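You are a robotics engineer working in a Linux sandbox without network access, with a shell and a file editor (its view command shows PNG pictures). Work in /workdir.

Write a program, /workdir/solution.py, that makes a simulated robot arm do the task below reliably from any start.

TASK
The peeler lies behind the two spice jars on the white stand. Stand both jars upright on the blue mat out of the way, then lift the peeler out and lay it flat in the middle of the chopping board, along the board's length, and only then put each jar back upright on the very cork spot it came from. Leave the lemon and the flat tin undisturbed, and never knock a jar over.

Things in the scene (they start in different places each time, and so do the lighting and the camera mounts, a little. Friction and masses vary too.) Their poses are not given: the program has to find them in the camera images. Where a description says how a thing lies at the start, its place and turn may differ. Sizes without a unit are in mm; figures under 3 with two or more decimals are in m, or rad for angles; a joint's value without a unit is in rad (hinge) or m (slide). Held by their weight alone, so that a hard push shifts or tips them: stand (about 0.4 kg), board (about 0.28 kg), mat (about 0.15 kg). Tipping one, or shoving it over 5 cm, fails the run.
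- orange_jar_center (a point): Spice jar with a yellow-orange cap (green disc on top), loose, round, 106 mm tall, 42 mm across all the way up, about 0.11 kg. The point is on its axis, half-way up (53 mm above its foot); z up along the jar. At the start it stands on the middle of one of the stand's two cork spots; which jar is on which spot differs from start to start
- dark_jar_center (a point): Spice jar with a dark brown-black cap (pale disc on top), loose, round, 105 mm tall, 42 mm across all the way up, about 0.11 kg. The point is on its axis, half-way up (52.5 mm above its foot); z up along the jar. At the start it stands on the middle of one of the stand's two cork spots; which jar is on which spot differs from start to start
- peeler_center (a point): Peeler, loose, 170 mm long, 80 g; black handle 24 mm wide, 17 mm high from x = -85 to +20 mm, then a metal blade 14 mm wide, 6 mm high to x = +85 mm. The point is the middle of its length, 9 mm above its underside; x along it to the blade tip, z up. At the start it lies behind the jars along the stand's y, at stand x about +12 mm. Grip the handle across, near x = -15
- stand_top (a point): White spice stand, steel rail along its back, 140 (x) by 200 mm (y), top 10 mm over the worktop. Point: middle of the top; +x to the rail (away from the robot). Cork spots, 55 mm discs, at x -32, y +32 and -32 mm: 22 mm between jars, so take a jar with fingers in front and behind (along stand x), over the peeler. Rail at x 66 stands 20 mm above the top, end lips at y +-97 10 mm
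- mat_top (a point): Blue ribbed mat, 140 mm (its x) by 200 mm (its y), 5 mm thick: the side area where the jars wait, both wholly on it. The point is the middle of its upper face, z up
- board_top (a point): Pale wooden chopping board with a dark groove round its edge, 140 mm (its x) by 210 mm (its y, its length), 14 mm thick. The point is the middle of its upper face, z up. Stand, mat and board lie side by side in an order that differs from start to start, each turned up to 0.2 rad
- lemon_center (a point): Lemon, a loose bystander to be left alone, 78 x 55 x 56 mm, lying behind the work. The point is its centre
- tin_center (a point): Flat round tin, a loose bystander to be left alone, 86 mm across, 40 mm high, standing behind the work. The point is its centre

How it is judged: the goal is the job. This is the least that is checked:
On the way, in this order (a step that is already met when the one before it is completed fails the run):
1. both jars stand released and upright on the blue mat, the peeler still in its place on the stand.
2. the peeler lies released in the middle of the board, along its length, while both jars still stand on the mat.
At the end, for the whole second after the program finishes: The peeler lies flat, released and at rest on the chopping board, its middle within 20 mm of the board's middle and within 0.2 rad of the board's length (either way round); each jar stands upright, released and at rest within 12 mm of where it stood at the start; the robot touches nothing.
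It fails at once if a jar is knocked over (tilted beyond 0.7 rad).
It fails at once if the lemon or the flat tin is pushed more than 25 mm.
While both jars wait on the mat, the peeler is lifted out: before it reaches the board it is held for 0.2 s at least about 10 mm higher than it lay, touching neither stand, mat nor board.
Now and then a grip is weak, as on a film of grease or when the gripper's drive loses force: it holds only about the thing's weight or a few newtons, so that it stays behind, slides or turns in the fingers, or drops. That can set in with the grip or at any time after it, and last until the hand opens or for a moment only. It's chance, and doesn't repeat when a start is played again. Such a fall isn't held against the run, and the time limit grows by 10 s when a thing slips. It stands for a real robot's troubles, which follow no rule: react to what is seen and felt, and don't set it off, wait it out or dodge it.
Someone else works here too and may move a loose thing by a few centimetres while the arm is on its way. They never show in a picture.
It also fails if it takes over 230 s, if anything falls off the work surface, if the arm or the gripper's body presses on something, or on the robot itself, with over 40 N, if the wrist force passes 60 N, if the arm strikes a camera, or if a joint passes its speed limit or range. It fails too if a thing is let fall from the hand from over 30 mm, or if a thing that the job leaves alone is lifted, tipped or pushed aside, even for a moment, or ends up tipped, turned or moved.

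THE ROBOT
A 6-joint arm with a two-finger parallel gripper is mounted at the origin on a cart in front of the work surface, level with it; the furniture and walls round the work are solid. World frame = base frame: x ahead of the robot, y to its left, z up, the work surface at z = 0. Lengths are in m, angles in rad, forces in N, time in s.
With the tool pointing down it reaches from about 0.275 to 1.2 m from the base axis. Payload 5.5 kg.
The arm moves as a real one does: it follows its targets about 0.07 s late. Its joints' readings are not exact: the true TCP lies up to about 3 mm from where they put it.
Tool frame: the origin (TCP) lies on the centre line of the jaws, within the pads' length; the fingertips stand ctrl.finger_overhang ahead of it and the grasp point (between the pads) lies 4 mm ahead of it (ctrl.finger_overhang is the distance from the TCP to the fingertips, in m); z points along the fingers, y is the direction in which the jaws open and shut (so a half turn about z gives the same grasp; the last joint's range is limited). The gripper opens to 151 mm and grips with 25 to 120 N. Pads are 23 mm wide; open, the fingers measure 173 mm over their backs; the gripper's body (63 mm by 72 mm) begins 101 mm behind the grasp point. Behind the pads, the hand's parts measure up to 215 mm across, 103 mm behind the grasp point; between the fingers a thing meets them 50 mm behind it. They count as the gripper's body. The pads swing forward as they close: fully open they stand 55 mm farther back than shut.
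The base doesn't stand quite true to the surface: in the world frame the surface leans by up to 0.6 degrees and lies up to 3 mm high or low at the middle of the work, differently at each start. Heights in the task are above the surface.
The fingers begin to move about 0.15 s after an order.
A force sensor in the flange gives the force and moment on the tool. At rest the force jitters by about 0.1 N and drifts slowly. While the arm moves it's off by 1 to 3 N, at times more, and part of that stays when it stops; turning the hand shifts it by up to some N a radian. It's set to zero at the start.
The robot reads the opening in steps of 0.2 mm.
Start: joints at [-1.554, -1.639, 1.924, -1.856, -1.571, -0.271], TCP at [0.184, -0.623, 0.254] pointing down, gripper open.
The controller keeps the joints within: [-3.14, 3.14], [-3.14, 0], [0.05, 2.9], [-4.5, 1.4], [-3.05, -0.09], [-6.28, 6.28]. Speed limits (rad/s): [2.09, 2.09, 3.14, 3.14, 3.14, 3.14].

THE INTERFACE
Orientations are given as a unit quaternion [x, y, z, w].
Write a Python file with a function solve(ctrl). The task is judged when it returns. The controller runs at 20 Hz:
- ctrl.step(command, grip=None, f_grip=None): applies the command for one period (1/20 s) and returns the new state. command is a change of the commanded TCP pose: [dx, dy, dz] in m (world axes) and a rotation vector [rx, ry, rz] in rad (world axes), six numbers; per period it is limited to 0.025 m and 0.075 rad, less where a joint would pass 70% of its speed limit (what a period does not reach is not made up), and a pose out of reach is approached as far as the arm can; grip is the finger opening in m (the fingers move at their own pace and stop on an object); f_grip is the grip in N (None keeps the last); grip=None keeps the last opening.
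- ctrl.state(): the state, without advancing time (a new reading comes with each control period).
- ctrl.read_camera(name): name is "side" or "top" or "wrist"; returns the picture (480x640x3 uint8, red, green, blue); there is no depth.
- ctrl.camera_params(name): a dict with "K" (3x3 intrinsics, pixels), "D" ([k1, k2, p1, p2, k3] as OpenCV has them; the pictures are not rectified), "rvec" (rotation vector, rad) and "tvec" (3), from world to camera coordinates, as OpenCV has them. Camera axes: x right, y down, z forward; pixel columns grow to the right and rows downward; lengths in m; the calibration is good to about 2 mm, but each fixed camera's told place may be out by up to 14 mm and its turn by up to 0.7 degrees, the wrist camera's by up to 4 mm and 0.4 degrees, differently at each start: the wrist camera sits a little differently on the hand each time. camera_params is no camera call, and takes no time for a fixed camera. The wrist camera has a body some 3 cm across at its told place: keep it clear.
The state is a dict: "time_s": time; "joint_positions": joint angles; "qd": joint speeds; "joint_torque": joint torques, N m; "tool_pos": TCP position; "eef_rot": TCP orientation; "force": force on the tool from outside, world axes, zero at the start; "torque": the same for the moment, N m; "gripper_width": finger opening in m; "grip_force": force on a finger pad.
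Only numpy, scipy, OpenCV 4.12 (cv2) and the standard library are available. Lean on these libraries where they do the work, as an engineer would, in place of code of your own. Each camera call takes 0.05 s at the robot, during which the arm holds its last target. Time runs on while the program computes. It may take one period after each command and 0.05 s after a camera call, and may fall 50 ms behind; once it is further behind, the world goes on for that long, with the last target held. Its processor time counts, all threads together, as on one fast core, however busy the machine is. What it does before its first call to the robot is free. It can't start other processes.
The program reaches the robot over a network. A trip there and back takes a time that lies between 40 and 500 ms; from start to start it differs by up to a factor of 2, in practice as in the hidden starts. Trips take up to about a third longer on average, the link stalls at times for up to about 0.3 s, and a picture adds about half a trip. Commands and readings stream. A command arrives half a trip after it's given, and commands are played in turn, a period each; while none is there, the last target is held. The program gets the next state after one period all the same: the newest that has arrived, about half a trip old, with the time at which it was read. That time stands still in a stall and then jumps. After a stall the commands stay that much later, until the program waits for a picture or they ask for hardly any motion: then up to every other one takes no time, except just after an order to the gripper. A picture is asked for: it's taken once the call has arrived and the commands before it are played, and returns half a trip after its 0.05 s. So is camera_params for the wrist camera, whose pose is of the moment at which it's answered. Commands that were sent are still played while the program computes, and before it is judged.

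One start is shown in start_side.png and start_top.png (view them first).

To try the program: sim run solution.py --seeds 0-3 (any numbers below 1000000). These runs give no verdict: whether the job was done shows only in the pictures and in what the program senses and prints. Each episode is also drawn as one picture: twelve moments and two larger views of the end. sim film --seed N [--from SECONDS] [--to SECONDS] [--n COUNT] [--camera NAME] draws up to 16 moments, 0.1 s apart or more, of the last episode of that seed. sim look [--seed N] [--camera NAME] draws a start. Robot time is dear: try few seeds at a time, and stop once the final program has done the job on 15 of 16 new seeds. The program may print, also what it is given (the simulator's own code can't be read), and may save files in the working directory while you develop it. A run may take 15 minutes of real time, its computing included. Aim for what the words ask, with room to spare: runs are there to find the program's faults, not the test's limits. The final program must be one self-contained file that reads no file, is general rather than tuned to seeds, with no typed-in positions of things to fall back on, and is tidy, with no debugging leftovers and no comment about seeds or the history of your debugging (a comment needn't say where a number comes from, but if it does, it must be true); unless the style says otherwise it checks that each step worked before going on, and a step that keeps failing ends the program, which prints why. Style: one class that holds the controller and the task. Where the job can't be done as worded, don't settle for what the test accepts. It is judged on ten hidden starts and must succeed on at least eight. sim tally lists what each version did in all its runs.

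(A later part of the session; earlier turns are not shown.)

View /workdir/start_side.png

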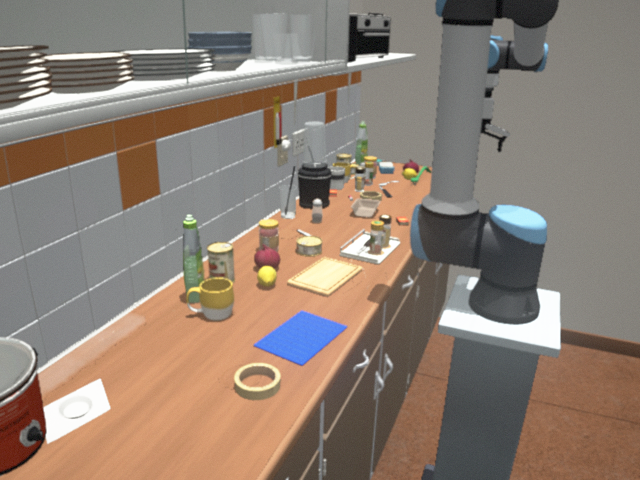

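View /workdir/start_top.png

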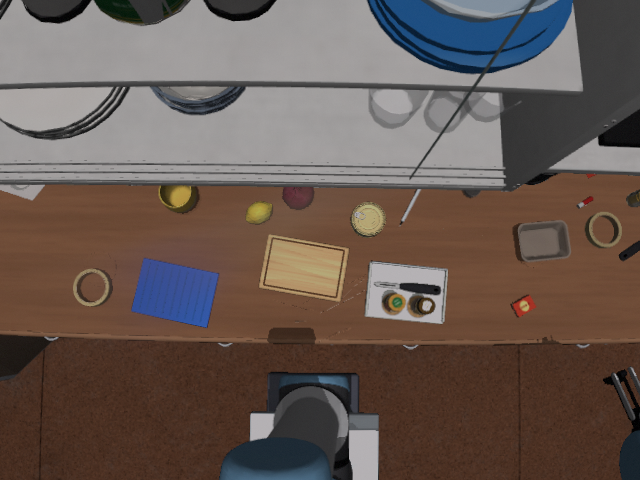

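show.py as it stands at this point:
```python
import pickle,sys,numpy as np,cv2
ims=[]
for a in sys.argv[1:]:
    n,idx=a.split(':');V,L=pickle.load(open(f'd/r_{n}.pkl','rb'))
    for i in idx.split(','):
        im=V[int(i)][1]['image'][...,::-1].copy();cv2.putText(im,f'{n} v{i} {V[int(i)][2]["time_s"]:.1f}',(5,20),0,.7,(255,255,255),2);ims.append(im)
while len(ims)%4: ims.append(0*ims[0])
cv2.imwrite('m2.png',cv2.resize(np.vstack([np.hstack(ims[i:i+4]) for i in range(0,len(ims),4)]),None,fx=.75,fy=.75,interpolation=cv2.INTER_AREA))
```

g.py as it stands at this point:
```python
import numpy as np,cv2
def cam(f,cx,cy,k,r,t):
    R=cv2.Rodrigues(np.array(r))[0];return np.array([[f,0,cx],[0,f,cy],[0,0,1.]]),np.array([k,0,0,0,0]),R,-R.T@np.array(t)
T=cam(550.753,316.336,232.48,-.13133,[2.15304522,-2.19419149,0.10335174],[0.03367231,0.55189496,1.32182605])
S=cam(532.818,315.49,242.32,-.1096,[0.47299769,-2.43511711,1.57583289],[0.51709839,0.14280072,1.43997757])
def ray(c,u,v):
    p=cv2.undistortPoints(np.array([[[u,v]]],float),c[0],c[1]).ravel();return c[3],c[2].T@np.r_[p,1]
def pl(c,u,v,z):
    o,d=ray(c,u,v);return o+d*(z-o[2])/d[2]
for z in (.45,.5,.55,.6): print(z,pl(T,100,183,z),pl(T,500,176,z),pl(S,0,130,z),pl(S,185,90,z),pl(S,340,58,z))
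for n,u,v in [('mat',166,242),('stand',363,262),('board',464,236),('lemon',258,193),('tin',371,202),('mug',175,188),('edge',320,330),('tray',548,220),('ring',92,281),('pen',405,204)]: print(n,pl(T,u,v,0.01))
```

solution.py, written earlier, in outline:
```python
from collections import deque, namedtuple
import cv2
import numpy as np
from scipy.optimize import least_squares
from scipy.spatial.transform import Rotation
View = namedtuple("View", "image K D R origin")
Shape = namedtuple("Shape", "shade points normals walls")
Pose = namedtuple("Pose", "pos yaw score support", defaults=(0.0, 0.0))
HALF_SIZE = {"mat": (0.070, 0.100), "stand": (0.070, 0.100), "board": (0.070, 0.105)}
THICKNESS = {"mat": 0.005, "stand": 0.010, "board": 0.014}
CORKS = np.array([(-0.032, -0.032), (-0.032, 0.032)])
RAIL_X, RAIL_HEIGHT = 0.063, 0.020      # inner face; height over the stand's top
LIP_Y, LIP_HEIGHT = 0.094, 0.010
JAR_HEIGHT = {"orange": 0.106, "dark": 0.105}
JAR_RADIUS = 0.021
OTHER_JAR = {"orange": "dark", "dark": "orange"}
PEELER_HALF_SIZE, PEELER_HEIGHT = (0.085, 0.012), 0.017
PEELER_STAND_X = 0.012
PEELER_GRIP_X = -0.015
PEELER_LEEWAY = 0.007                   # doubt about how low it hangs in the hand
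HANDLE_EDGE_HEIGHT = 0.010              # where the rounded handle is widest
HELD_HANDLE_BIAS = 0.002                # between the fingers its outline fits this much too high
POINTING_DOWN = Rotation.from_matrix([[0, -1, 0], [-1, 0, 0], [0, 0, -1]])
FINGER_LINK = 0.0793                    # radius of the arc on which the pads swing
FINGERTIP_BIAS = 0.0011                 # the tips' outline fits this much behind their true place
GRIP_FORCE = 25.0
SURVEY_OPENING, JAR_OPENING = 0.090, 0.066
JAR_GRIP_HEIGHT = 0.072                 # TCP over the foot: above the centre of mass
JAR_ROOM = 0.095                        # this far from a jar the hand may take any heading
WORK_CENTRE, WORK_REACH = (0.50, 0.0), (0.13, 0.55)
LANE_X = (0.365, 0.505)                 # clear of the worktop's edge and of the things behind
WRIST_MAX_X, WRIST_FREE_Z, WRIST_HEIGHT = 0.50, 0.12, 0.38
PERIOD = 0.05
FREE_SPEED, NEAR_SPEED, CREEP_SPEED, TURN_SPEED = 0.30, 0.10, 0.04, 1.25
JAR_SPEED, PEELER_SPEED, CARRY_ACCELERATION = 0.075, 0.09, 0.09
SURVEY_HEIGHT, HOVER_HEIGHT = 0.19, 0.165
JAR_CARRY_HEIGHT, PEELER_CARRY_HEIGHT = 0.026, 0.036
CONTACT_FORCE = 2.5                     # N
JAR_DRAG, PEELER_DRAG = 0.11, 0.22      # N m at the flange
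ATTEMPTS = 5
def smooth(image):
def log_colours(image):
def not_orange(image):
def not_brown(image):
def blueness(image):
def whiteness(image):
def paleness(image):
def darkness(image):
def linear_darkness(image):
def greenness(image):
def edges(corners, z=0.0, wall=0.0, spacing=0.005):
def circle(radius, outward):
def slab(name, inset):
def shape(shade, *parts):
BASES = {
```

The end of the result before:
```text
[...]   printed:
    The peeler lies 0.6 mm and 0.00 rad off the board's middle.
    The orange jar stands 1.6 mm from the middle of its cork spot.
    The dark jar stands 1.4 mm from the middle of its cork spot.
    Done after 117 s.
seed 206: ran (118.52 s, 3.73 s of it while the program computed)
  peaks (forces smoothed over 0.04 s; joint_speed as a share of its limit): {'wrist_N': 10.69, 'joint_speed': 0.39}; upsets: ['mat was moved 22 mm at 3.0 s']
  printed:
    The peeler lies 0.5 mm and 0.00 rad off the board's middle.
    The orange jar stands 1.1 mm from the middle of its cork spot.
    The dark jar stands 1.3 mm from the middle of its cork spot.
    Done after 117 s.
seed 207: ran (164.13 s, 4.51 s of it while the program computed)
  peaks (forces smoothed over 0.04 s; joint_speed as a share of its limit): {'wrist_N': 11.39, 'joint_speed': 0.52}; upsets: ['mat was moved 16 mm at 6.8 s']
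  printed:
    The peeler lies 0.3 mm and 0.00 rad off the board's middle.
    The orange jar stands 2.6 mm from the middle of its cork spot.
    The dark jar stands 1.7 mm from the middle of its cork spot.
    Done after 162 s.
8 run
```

```bash
cd /workdir; rm d/r_*; cat solution.py devtail.py > dev.py; sim run dev.py --seeds 204 | grep -v drawn; f=$(ls d/r_*.txt); grep -vE "refit" $f | cut -c1-180 | sed -n 1,60p; n=${f:4:5}; python3 show.py $n:3,4,5,6,7,8,9,10
```

View /workdir/m2.png

```text
seed 204: ran (74.86 s, 3.12 s of it while the program computed)
  peaks (forces smoothed over 0.04 s; joint_speed as a share of its limit): {'wrist_N': 10.81, 'joint_speed': 0.39}
  printed:
    The dark jar slipped: setting it down to grip it again.
    The dark jar slipped: setting it down to grip it again.
    The dark jar slipped: setting it down to grip it again.
    The dark jar slipped: setting it down to grip it again.
    The dark jar slipped: setting it down to grip it again.
    Stopped the dark jar could not be brought to the mat
    d/r_39456 order ['mat', 'stand', 'board'] alarms 1 looks 27
    jar err mm [2.7, 333.0] peeler 441.4 -0.051
1 run
   3.5 v0 mount_error [] [([-0.0006, -0.0012,  0.0013])] 
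   5.7 v1 mount_error [] [([-0.0003, -0.0012,  0.0013])] 
   8.1 v2 mount_error [] [([-0.0007, -0.0012,  0.0017])] 
   8.1 v2 see_peeler [] True Pose(pos=([ 0.5224, -0.0536,  0.0093]), yaw=(1.5320544284192363), score=0.9879518072289156, support=(12.771136140914242))
   8.1 v2 find_cap ['orange'] Pose(pos=([ 0.4783, -0.0211,  0.1118]), yaw=(0.0), score=0.8625, support=(32.79848269959905)) [-0.0016 -0.0002 -0.0035]
   8.1 v2 find_cap ['orange'] Pose(pos=([ 0.4787, -0.0228,  0.1154]), yaw=(0.0), score=0.8125, support=(30.529426896311996)) [ 0.0004 -0.0017  0.    ]
   8.1 v2 see_jar ['orange'] True [ 0.4787 -0.0228  0.0094]
   8.1 v2 find_cap ['dark'] Pose(pos=([ 0.4757, -0.0871,  0.1163]), yaw=(0.0), score=0.8, support=(27.88876725305332)) [ 0.0004 -0.0024  0.0021]
   8.1 v2 find_cap ['dark'] Pose(pos=([ 0.4754, -0.0867,  0.1143]), yaw=(0.0), score=0.8125, support=(28.11751202666988)) [-0.0002  0.0004  0.    ]
   8.1 v2 see_jar ['dark'] True [ 0.4754 -0.0867  0.0093]
   8.1 v2 survey [] None 
  11.2 v3 find_cap ['orange'] Pose(pos=([ 0.4787, -0.0184,  0.1099]), yaw=(0.0), score=0.65, support=(21.602970283069705)) [-0.      0.0043 -0.0055]
  11.2 v3 see_jar ['orange'] False [ 0.4787 -0.0228  0.0094]
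  11.2 v3 find_cap ['dark'] Pose(pos=([ 0.4752, -0.0873,  0.1166]), yaw=(0.0), score=0.8375, support=(28.977998829515514)) [-0.0002 -0.0006  0.0023]
  11.2 v3 find_cap ['dark'] Pose(pos=([ 0.4753, -0.0864,  0.1143]), yaw=(0.0), score=0.8375, support=(28.70108472074227)) [0.0001 0.0009 0.    ]
  11.2 v3 see_jar ['dark'] True [ 0.4753 -0.0864  0.0093]
  13.2 v4 find_cap ['dark'] Pose(pos=([ 0.4751, -0.087 ,  0.1156]), yaw=(0.0), score=0.7875, support=(25.76797869196216)) [-0.0002 -0.0007  0.0013]
  13.2 v4 find_cap ['dark'] Pose(pos=([ 0.4751, -0.0863,  0.1143]), yaw=(0.0), score=0.7875, support=(26.59474998424603)) [0.     0.0007 0.    ]
  13.2 v4 see_jar ['dark'] True [ 0.4751 -0.0863  0.0093]
  14.2 v4 close_hand [] True (0.039894, 25.323524898849428)
  14.2 v4 grip_jar ['dark'] True 
  15.3 v5 find_cap ['dark'] Pose(pos=([ 0.475 , -0.0865,  0.1303]), yaw=(0.0), score=0.8, support=(27.165173677474247)) [-0.0002 -0.0002  0.    ]
  15.3 v5 jar_sits_in_hand ['dark'] True 
  15.3 v5 plan_jar_route ['dark'] ([(([ 0.4734, -0.1176]), (-0.053925094300806276), 0.04), (([ 0.4734, -0.1176]), (-1.524645749785476), 0.04)], 0.026) 
  19.8 v6 find_cap ['dark'] Pose(pos=([ 0.473 , -0.1175,  0.1303]), yaw=(0.0), score=0.8, support=(27.386759997345642)) [-0.0004  0.0001  0.    ]
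  19.8 v6 jar_sits_in_hand ['dark'] True 
  19.8 v6 plan_jar_route ['dark'] ([(([ 0.475, -0.153]), (-1.524645749785476), 0.075)], (0.026000000000000002)) 
  21.9 v7 find_cap ['dark'] Pose(pos=([ 0.4747, -0.153 ,  0.1303]), yaw=(0.0), score=0.7875, support=(26.591818465564682)) [-0.0003  0.      0.    ]
  21.9 v7 jar_sits_in_hand ['dark'] True 
  21.9 v7 plan_jar_route ['dark'] ([(([ 0.562, -0.423]), (-1.2591075449655438), 0.075)], (0.026000000000000002)) 
  26.9 v7 carry [] False (([ 0.5562, -0.4052,  0.0975]), (-1.26))
  27.5 v8 find_cap ['dark'] Pose(pos=([ 0.5538, -0.4051,  0.1305]), yaw=(0.0), score=0.725, support=(22.481522308190076)) [-0.0024 -0.0001  0.    ]
  27.5 v8 jar_sits_in_hand ['dark'] False 
  27.5 v8 carry_jar ['dark', 'mat'] False 
  28.2 v9 find_cap ['dark'] Pose(pos=([ 0.5514, -0.4057,  0.1346]), yaw=(0.0), score=0.8, support=(27.546508987462)) [-0.0048 -0.0006  0.0041]
  28.2 v9 find_cap ['dark'] Pose(pos=([ 0.5513, -0.4058,  0.1347]), yaw=(0.0), score=0.8, support=(27.59744100749784)) [-0.0048 -0.0006  0.0121]
  28.2 v9 find_cap ['dark'] Pose(pos=([ 0.5514, -0.4058,  0.1346]), yaw=(0.0), score=0.8125, support=(27.733341099700915)) [-0.0048 -0.0006  0.0201]
  28.2 v9 find_cap ['dark'] Pose(pos=([ 0.5583, -0.4037,  0.1254]), yaw=(0.0), score=0.5125, support=(19.03127133542342)) [0.0022 0.0015 0.0189]
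  28.2 v9 find_cap ['dark'] Pose(pos=([ 0.5539, -0.4052,  0.1313]), yaw=(0.0), score=0.6125, support=(19.63867328005877)) [-0.0022 -0.      0.0328]
  28.2 v9 find_cap ['dark'] None None
  28.2 v9 measure_slide ['dark'] True [-0.0009 -0.0048 -0.0679]
  30.7 v9 lower_onto [] None ('below expected mm', (-2.0), 'F', (10.5))
  30.7 v9 set_jar_down_near_by ['dark'] None 
  33.2 v10 find_cap ['dark'] Pose(pos=([ 0.5572, -0.4058,  0.1077]), yaw=(0.0), score=0.8375, support=(29.117512026669882)) [ 0.0058 -0.0001 -0.0039]
  33.2 v10 find_cap ['dark'] Pose(pos=([ 0.5563, -0.4061,  0.1095]), yaw=(0.0), score=0.85, support=(29.748392764959572)) [-0.0009 -0.0002  0.    ]
  33.2 v10 see_jar ['dark'] True [ 0.5563 -0.4061  0.0045]
  35.6 v11 find_cap ['dark'] Pose(pos=([ 0.5568, -0.4058,  0.1088]), yaw=(0.0), score=0.7875, support=(26.38197598038551)) [ 0.0005  0.0003 -0.0007]
  35.6 v11 find_cap ['dark'] Pose(pos=([ 0.5564, -0.4059,  0.1095]), yaw=(0.0), score=0.8125, support=(27.961420203743746)) [-0.0004 -0.0001  0.    ]
  35.6 v11 see_jar ['dark'] True [ 0.5564 -0.4059  0.0045]
  36.4 v11 close_hand [] True (0.039894, 25.414554392918944)
  36.4 v11 grip_jar ['dark'] True 
  37.6 v12 find_cap ['dark'] Pose(pos=([ 0.5542, -0.4059,  0.1305]), yaw=(0.0), score=0.775, support=(25.80730734990729)) [-0.0022 -0.      0.    ]
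  37.6 v12 jar_sits_in_hand ['dark'] False 
  37.6 v12 carry_jar ['dark', 'mat'] False 
  38.4 v13 find_cap ['dark'] Pose(pos=([ 0.5529, -0.4062,  0.1326]), yaw=(0.0), score=0.7875, support=(26.73334109970092)) [-0.0033 -0.0002  0.0021]
  38.4 v13 find_cap ['dark'] Pose(pos=([ 0.5529, -0.4062,  0.1326]), yaw=(0.0), score=0.7875, support=(26.73334109970092)) [-0.0033 -0.0002  0.01  ]
  38.4 v13 find_cap ['dark'] Pose(pos=([ 0.5529, -0.4063,  0.1327]), yaw=(0.0), score=0.8, support=(26.846404317261655)) [-0.0034 -0.0002  0.0182]
  38.4 v13 find_cap ['dark'] None None
  38.4 v13 find_cap ['dark'] Pose(pos=([ 0.5536, -0.4061,  0.1317]), yaw=(0.0), score=0.7375, support=(22.734643703869867)) [-0.0026 -0.      0.0332]
  38.4 v13 find_cap ['dark'] None None
```

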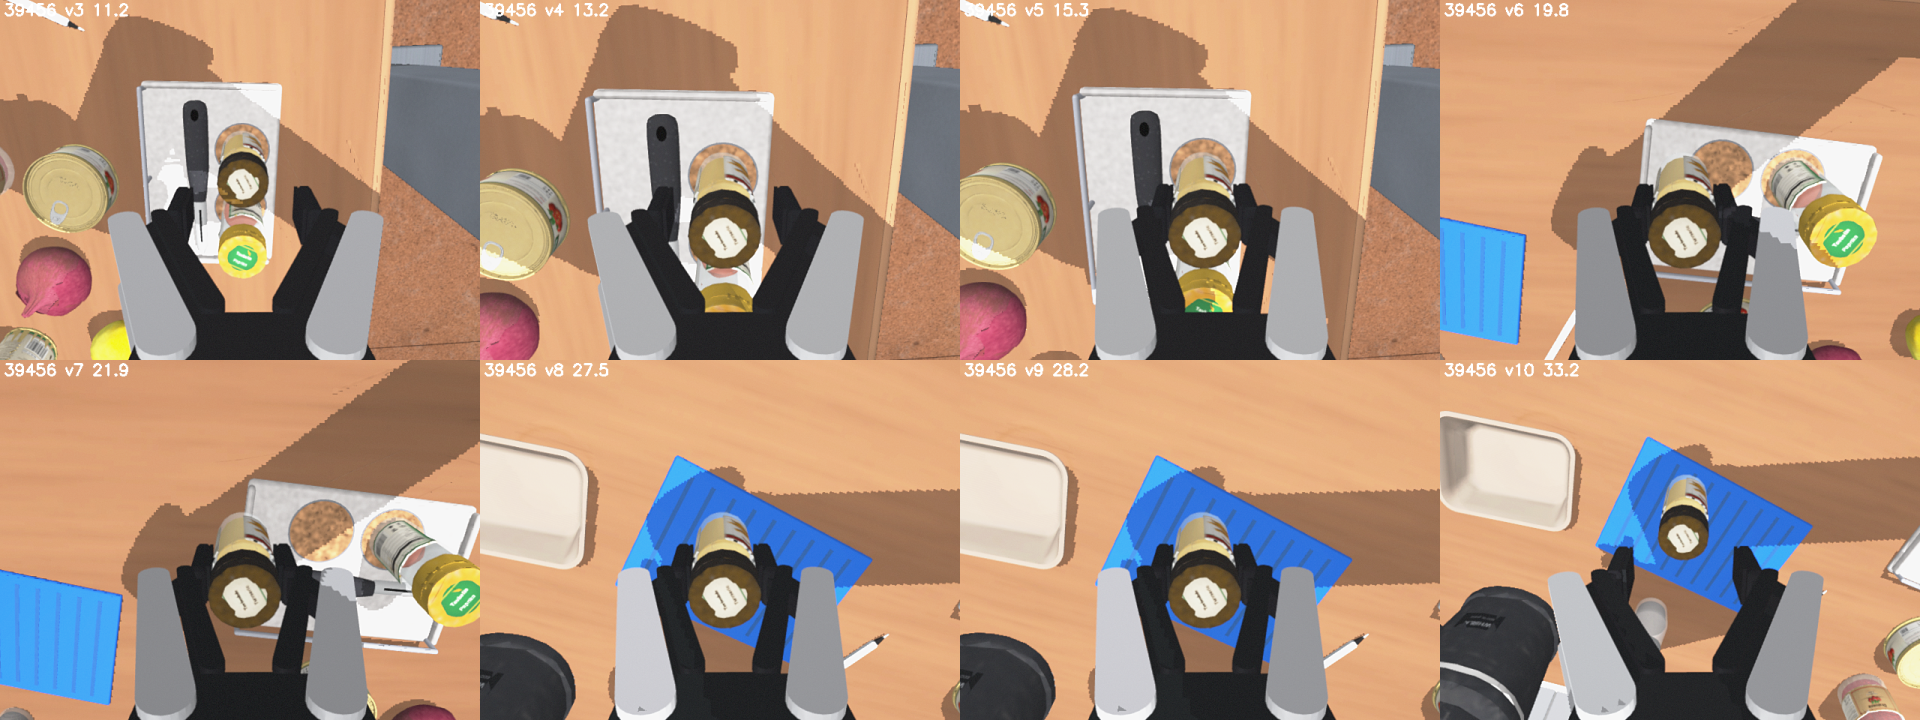

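```bash
cd /workdir; grep -m3 refit d/r_39456.txt | cut -c1-120; for s in $(seq 300 339); do sim look --seed $s --camera top; done | awk '{print $2}' > looks.txt; cat > t9.py <<'E'
from solution import *
import g
np.set_printoptions(precision=3,suppress=True)
K,D,R,c=g.T;TIN=shape(paleness,circle(.043,False));LEM=shape(lambda im:(lambda r,g,b:np.clip(g-b,.9,2))(*log_colours(im)),circle(.031,False));tiles=[]
for f in open('looks.txt').read().split():
    im=cv2.imread(f)[...,::-1].copy();v=View(im,K,D,R.T,c);tk=[];o=[]
    # reference: front edge of the worktop
    xs=np.arange(.25,.37,.002);P=np.stack(np.broadcast_arrays(xs[:,None],np.linspace(-.3,.3,60)[None],0.),-1);uv=project(v,P).reshape(len(xs),60,2).astype('f')
    pr=np.median(cv2.remap(im[...,0].astype('f'),uv,None,1),1);dx=.314-xs[np.diff(pr).argmax()]
    for n,ol in BASES.items():
        p=find(v,ol,(.52,0,THICKNESS[n]),(.17,.6),np.arange(-.72,.73,.06),'xyt',.004,tk);tk.append((p.pos,.15));o.append((p.pos[1],p.pos[0]+dx,p.yaw,p.score))
    tk=[(a,.1) for a,b in tk]
    t=find(v,TIN,(.6,-.1,.04),(.13,.15),cell=.003,taken=tk);l=find(v,LEM,(.6,.13,.03),(.13,.15),cell=.003,taken=tk+[(t.pos,.07)])
    print(np.array(sorted(o))[:,[1,0,2]].ravel(),round(min(x[3] for x in o),2),'tin',t.pos[:2]+[dx,0],'lemon',l.pos[:2]+[dx,0]);tiles.append(im[150:350,60:600,::-1])
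cv2.imwrite('m.png',np.vstack([np.hstack(tiles[i:i+4]) for i in range(0,40,4)]))
E
python3 t9.py | tail -40
```

View /workdir/m.png

```text
   8.1 v2 refit ['mat'] None Pose(pos=([ 0.6012, -0.3741,  0.0045]), yaw=(-0.17649262027503956), score=0.911764705882352
   8.1 v2 refit ['stand'] None Pose(pos=([ 0.5095, -0.0551,  0.0092]), yaw=(-0.07272762981214415), score=0.8676470588235
   8.1 v2 refit ['board'] None Pose(pos=([0.5464, 0.3872, 0.0154]), yaw=(-0.09009572882660853), score=0.9214285714285714
[ 0.423 -0.256 -0.031  0.432  0.12   0.057  0.495  0.384  0.108] 0.99 tin [ 0.586 -0.082] lemon [0.536 0.214]
[ 0.439 -0.235  0.274  0.516  0.066 -0.176  0.513  0.32   0.019] 0.85 tin [ 0.612 -0.099] lemon [0.686 0.232]
[ 0.505 -0.326  0.139  0.457  0.103 -0.136  0.485  0.396  0.039] 0.79 tin [ 0.633 -0.107] lemon [0.618 0.152]
[ 0.442 -0.329 -0.493  0.488 -0.017  0.109  0.503  0.279 -0.143] 1.0 tin [ 0.635 -0.072] lemon [0.626 0.128]
[ 0.462 -0.287 -0.203  0.436  0.128  0.135  0.461  0.392 -0.205] 0.98 tin [ 0.613 -0.054] lemon [0.54  0.214]
[ 0.416 -0.271 -0.031  0.491 -0.035 -0.256  0.539  0.297 -0.118] 0.96 tin [ 0.637 -0.037] lemon [0.626 0.136]
[ 0.536 -0.341  0.133  0.425 -0.069 -0.236  0.432  0.278  0.204] 0.89 tin [ 0.592 -0.036] lemon [0.619 0.16 ]
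[ 0.417 -0.315  0.247  0.482  0.058  0.117  0.458  0.382  0.151] 0.91 tin [ 0.636 -0.056] lemon [0.516 0.214]
[ 0.391 -0.309  0.072  0.517  0.07  -0.081  0.471  0.38  -0.065] 0.98 tin [ 0.597 -0.105] lemon [0.638 0.204]
[ 0.48  -0.361 -0.112  0.43  -0.111 -0.335  0.496  0.305  0.055] 0.99 tin [ 0.597 -0.11 ] lemon [0.645 0.134]
[ 0.494 -0.239  0.086  0.425  0.048  0.005  0.514  0.421  0.232] 0.99 tin [ 0.639 -0.04 ] lemon [0.598 0.15 ]
[ 0.411 -0.328 -0.207  0.475 -0.083  0.154  0.456  0.181 -0.501] 0.97 tin [ 0.633 -0.085] lemon [0.595 0.169]
[ 0.494 -0.274  0.027  0.496 -0.022 -0.345  0.455  0.268 -0.084] 0.99 tin [ 0.625 -0.072] lemon [0.572 0.129]
[ 0.413 -0.308 -0.132  0.448 -0.011  0.047  0.437  0.342  0.114] 0.98 tin [ 0.628 -0.112] lemon [0.65  0.193]
[ 0.478 -0.247 -0.035  0.476  0.077  0.049  0.495  0.332 -0.129] 0.97 tin [ 0.636 -0.111] lemon [0.619 0.142]
[ 0.429 -0.326  0.067  0.46   0.093  0.08   0.446  0.358  0.154] 1.0 tin [ 0.615 -0.082] lemon [0.623 0.178]
[ 0.444 -0.308  0.147  0.425 -0.017  0.159  0.496  0.351  0.212] 1.0 tin [ 0.603 -0.053] lemon [0.644 0.172]
[ 0.521 -0.322 -0.104  0.45   0.034  0.085  0.524  0.382 -0.199] 0.86 tin [ 0.631 -0.078] lemon [0.644 0.223]
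[ 0.499 -0.304 -0.026  0.42  -0.068  0.043  0.429  0.293 -0.078] 0.74 tin [ 0.584 -0.045] lemon [0.628 0.184]
[ 0.49  -0.264  0.056  0.455 -0.013 -0.01   0.461  0.267  0.146] 1.0 tin [ 0.601 -0.065] lemon [0.657 0.189]
[ 0.43  -0.35   0.22   0.444  0.009  0.171  0.508  0.356  0.116] 1.0 tin [ 0.619 -0.106] lemon [0.642 0.215]
[ 0.452 -0.239 -0.051  0.465  0.075 -0.137  0.484  0.349 -0.287] 0.85 tin [ 0.645 -0.11 ] lemon [0.647 0.158]
[ 0.499 -0.371 -0.048  0.473  0.011  0.139  0.466  0.29   0.134] 0.93 tin [ 0.605 -0.133] lemon [0.665 0.112]
[ 0.44  -0.291  0.165  0.513 -0.057 -0.077  0.482  0.309 -0.182] 0.88 tin [0.726 0.05 ] lemon [0.639 0.192]
[ 0.496 -0.343 -0.064  0.422 -0.062  0.124  0.472  0.251 -0.342] 0.86 tin [ 0.642 -0.094] lemon [0.578 0.134]
[ 0.427 -0.243 -0.052  0.431  0.017 -0.045  0.455  0.287 -0.165] 1.0 tin [ 0.639 -0.077] lemon [0.601 0.169]
[ 0.475 -0.288 -0.074  0.467  0.013 -0.085  0.496  0.373  0.024] 1.0 tin [ 0.62  -0.113] lemon [0.634 0.119]
[ 0.498 -0.319  0.049  0.456 -0.04   0.07   0.508  0.295 -0.523] 0.79 tin [ 0.605 -0.068] lemon [0.631 0.15 ]
[ 0.48  -0.231  0.118  0.468  0.036 -0.136  0.541  0.367  0.129] 1.0 tin [ 0.625 -0.049] lemon [0.603 0.181]
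[ 0.48  -0.265  0.193  0.472  0.111 -0.005  0.519  0.36   0.163] 1.0 tin [ 0.614 -0.089] lemon [0.581 0.142]
[ 0.455 -0.296 -0.347  0.483 -0.004 -0.172  0.534  0.337 -0.232] 1.0 tin [ 0.619 -0.091] lemon [0.622 0.154]
[ 0.46  -0.32   0.07   0.483 -0.052  0.039  0.487  0.281 -0.184] 0.93 tin [ 0.609 -0.05 ] lemon [0.602 0.115]
[ 0.518 -0.351 -0.172  0.417  0.041 -0.148  0.489  0.346  0.057] 0.85 tin [ 0.608 -0.044] lemon [0.542 0.214]
[ 0.523 -0.367  0.008  0.46  -0.032 -0.005  0.527  0.366  0.111] 0.62 tin [ 0.615 -0.105] lemon [0.591 0.166]
[ 0.412 -0.27   0.054  0.436 -0.024  0.193  0.462  0.331 -0.067] 0.99 tin [ 0.589 -0.067] lemon [0.592 0.127]
[ 0.518 -0.377 -0.062  0.451 -0.063 -0.172  0.521  0.177 -0.081] 0.93 tin [ 0.6   -0.107] lemon [0.658 0.148]
[ 0.414 -0.27  -0.242  0.425 -0.028 -0.225  0.463  0.308  0.048] 0.99 tin [ 0.58  -0.081] lemon [0.627 0.143]
[ 0.419 -0.35   0.098  0.46   0.101  0.156  0.488  0.367  0.174] 0.77 tin [ 0.589 -0.13 ] lemon [0.622 0.133]
[ 0.476 -0.25  -0.202  0.423 -0.004  0.144  0.505  0.409  0.237] 0.86 tin [ 0.549 -0.055] lemon [0.585 0.193]
[ 0.402 -0.267 -0.009  0.521 -0.032 -0.098  0.507  0.237 -0.1  ] 0.98 tin [ 0.652 -0.13 ] lemon [0.666 0.169]
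```

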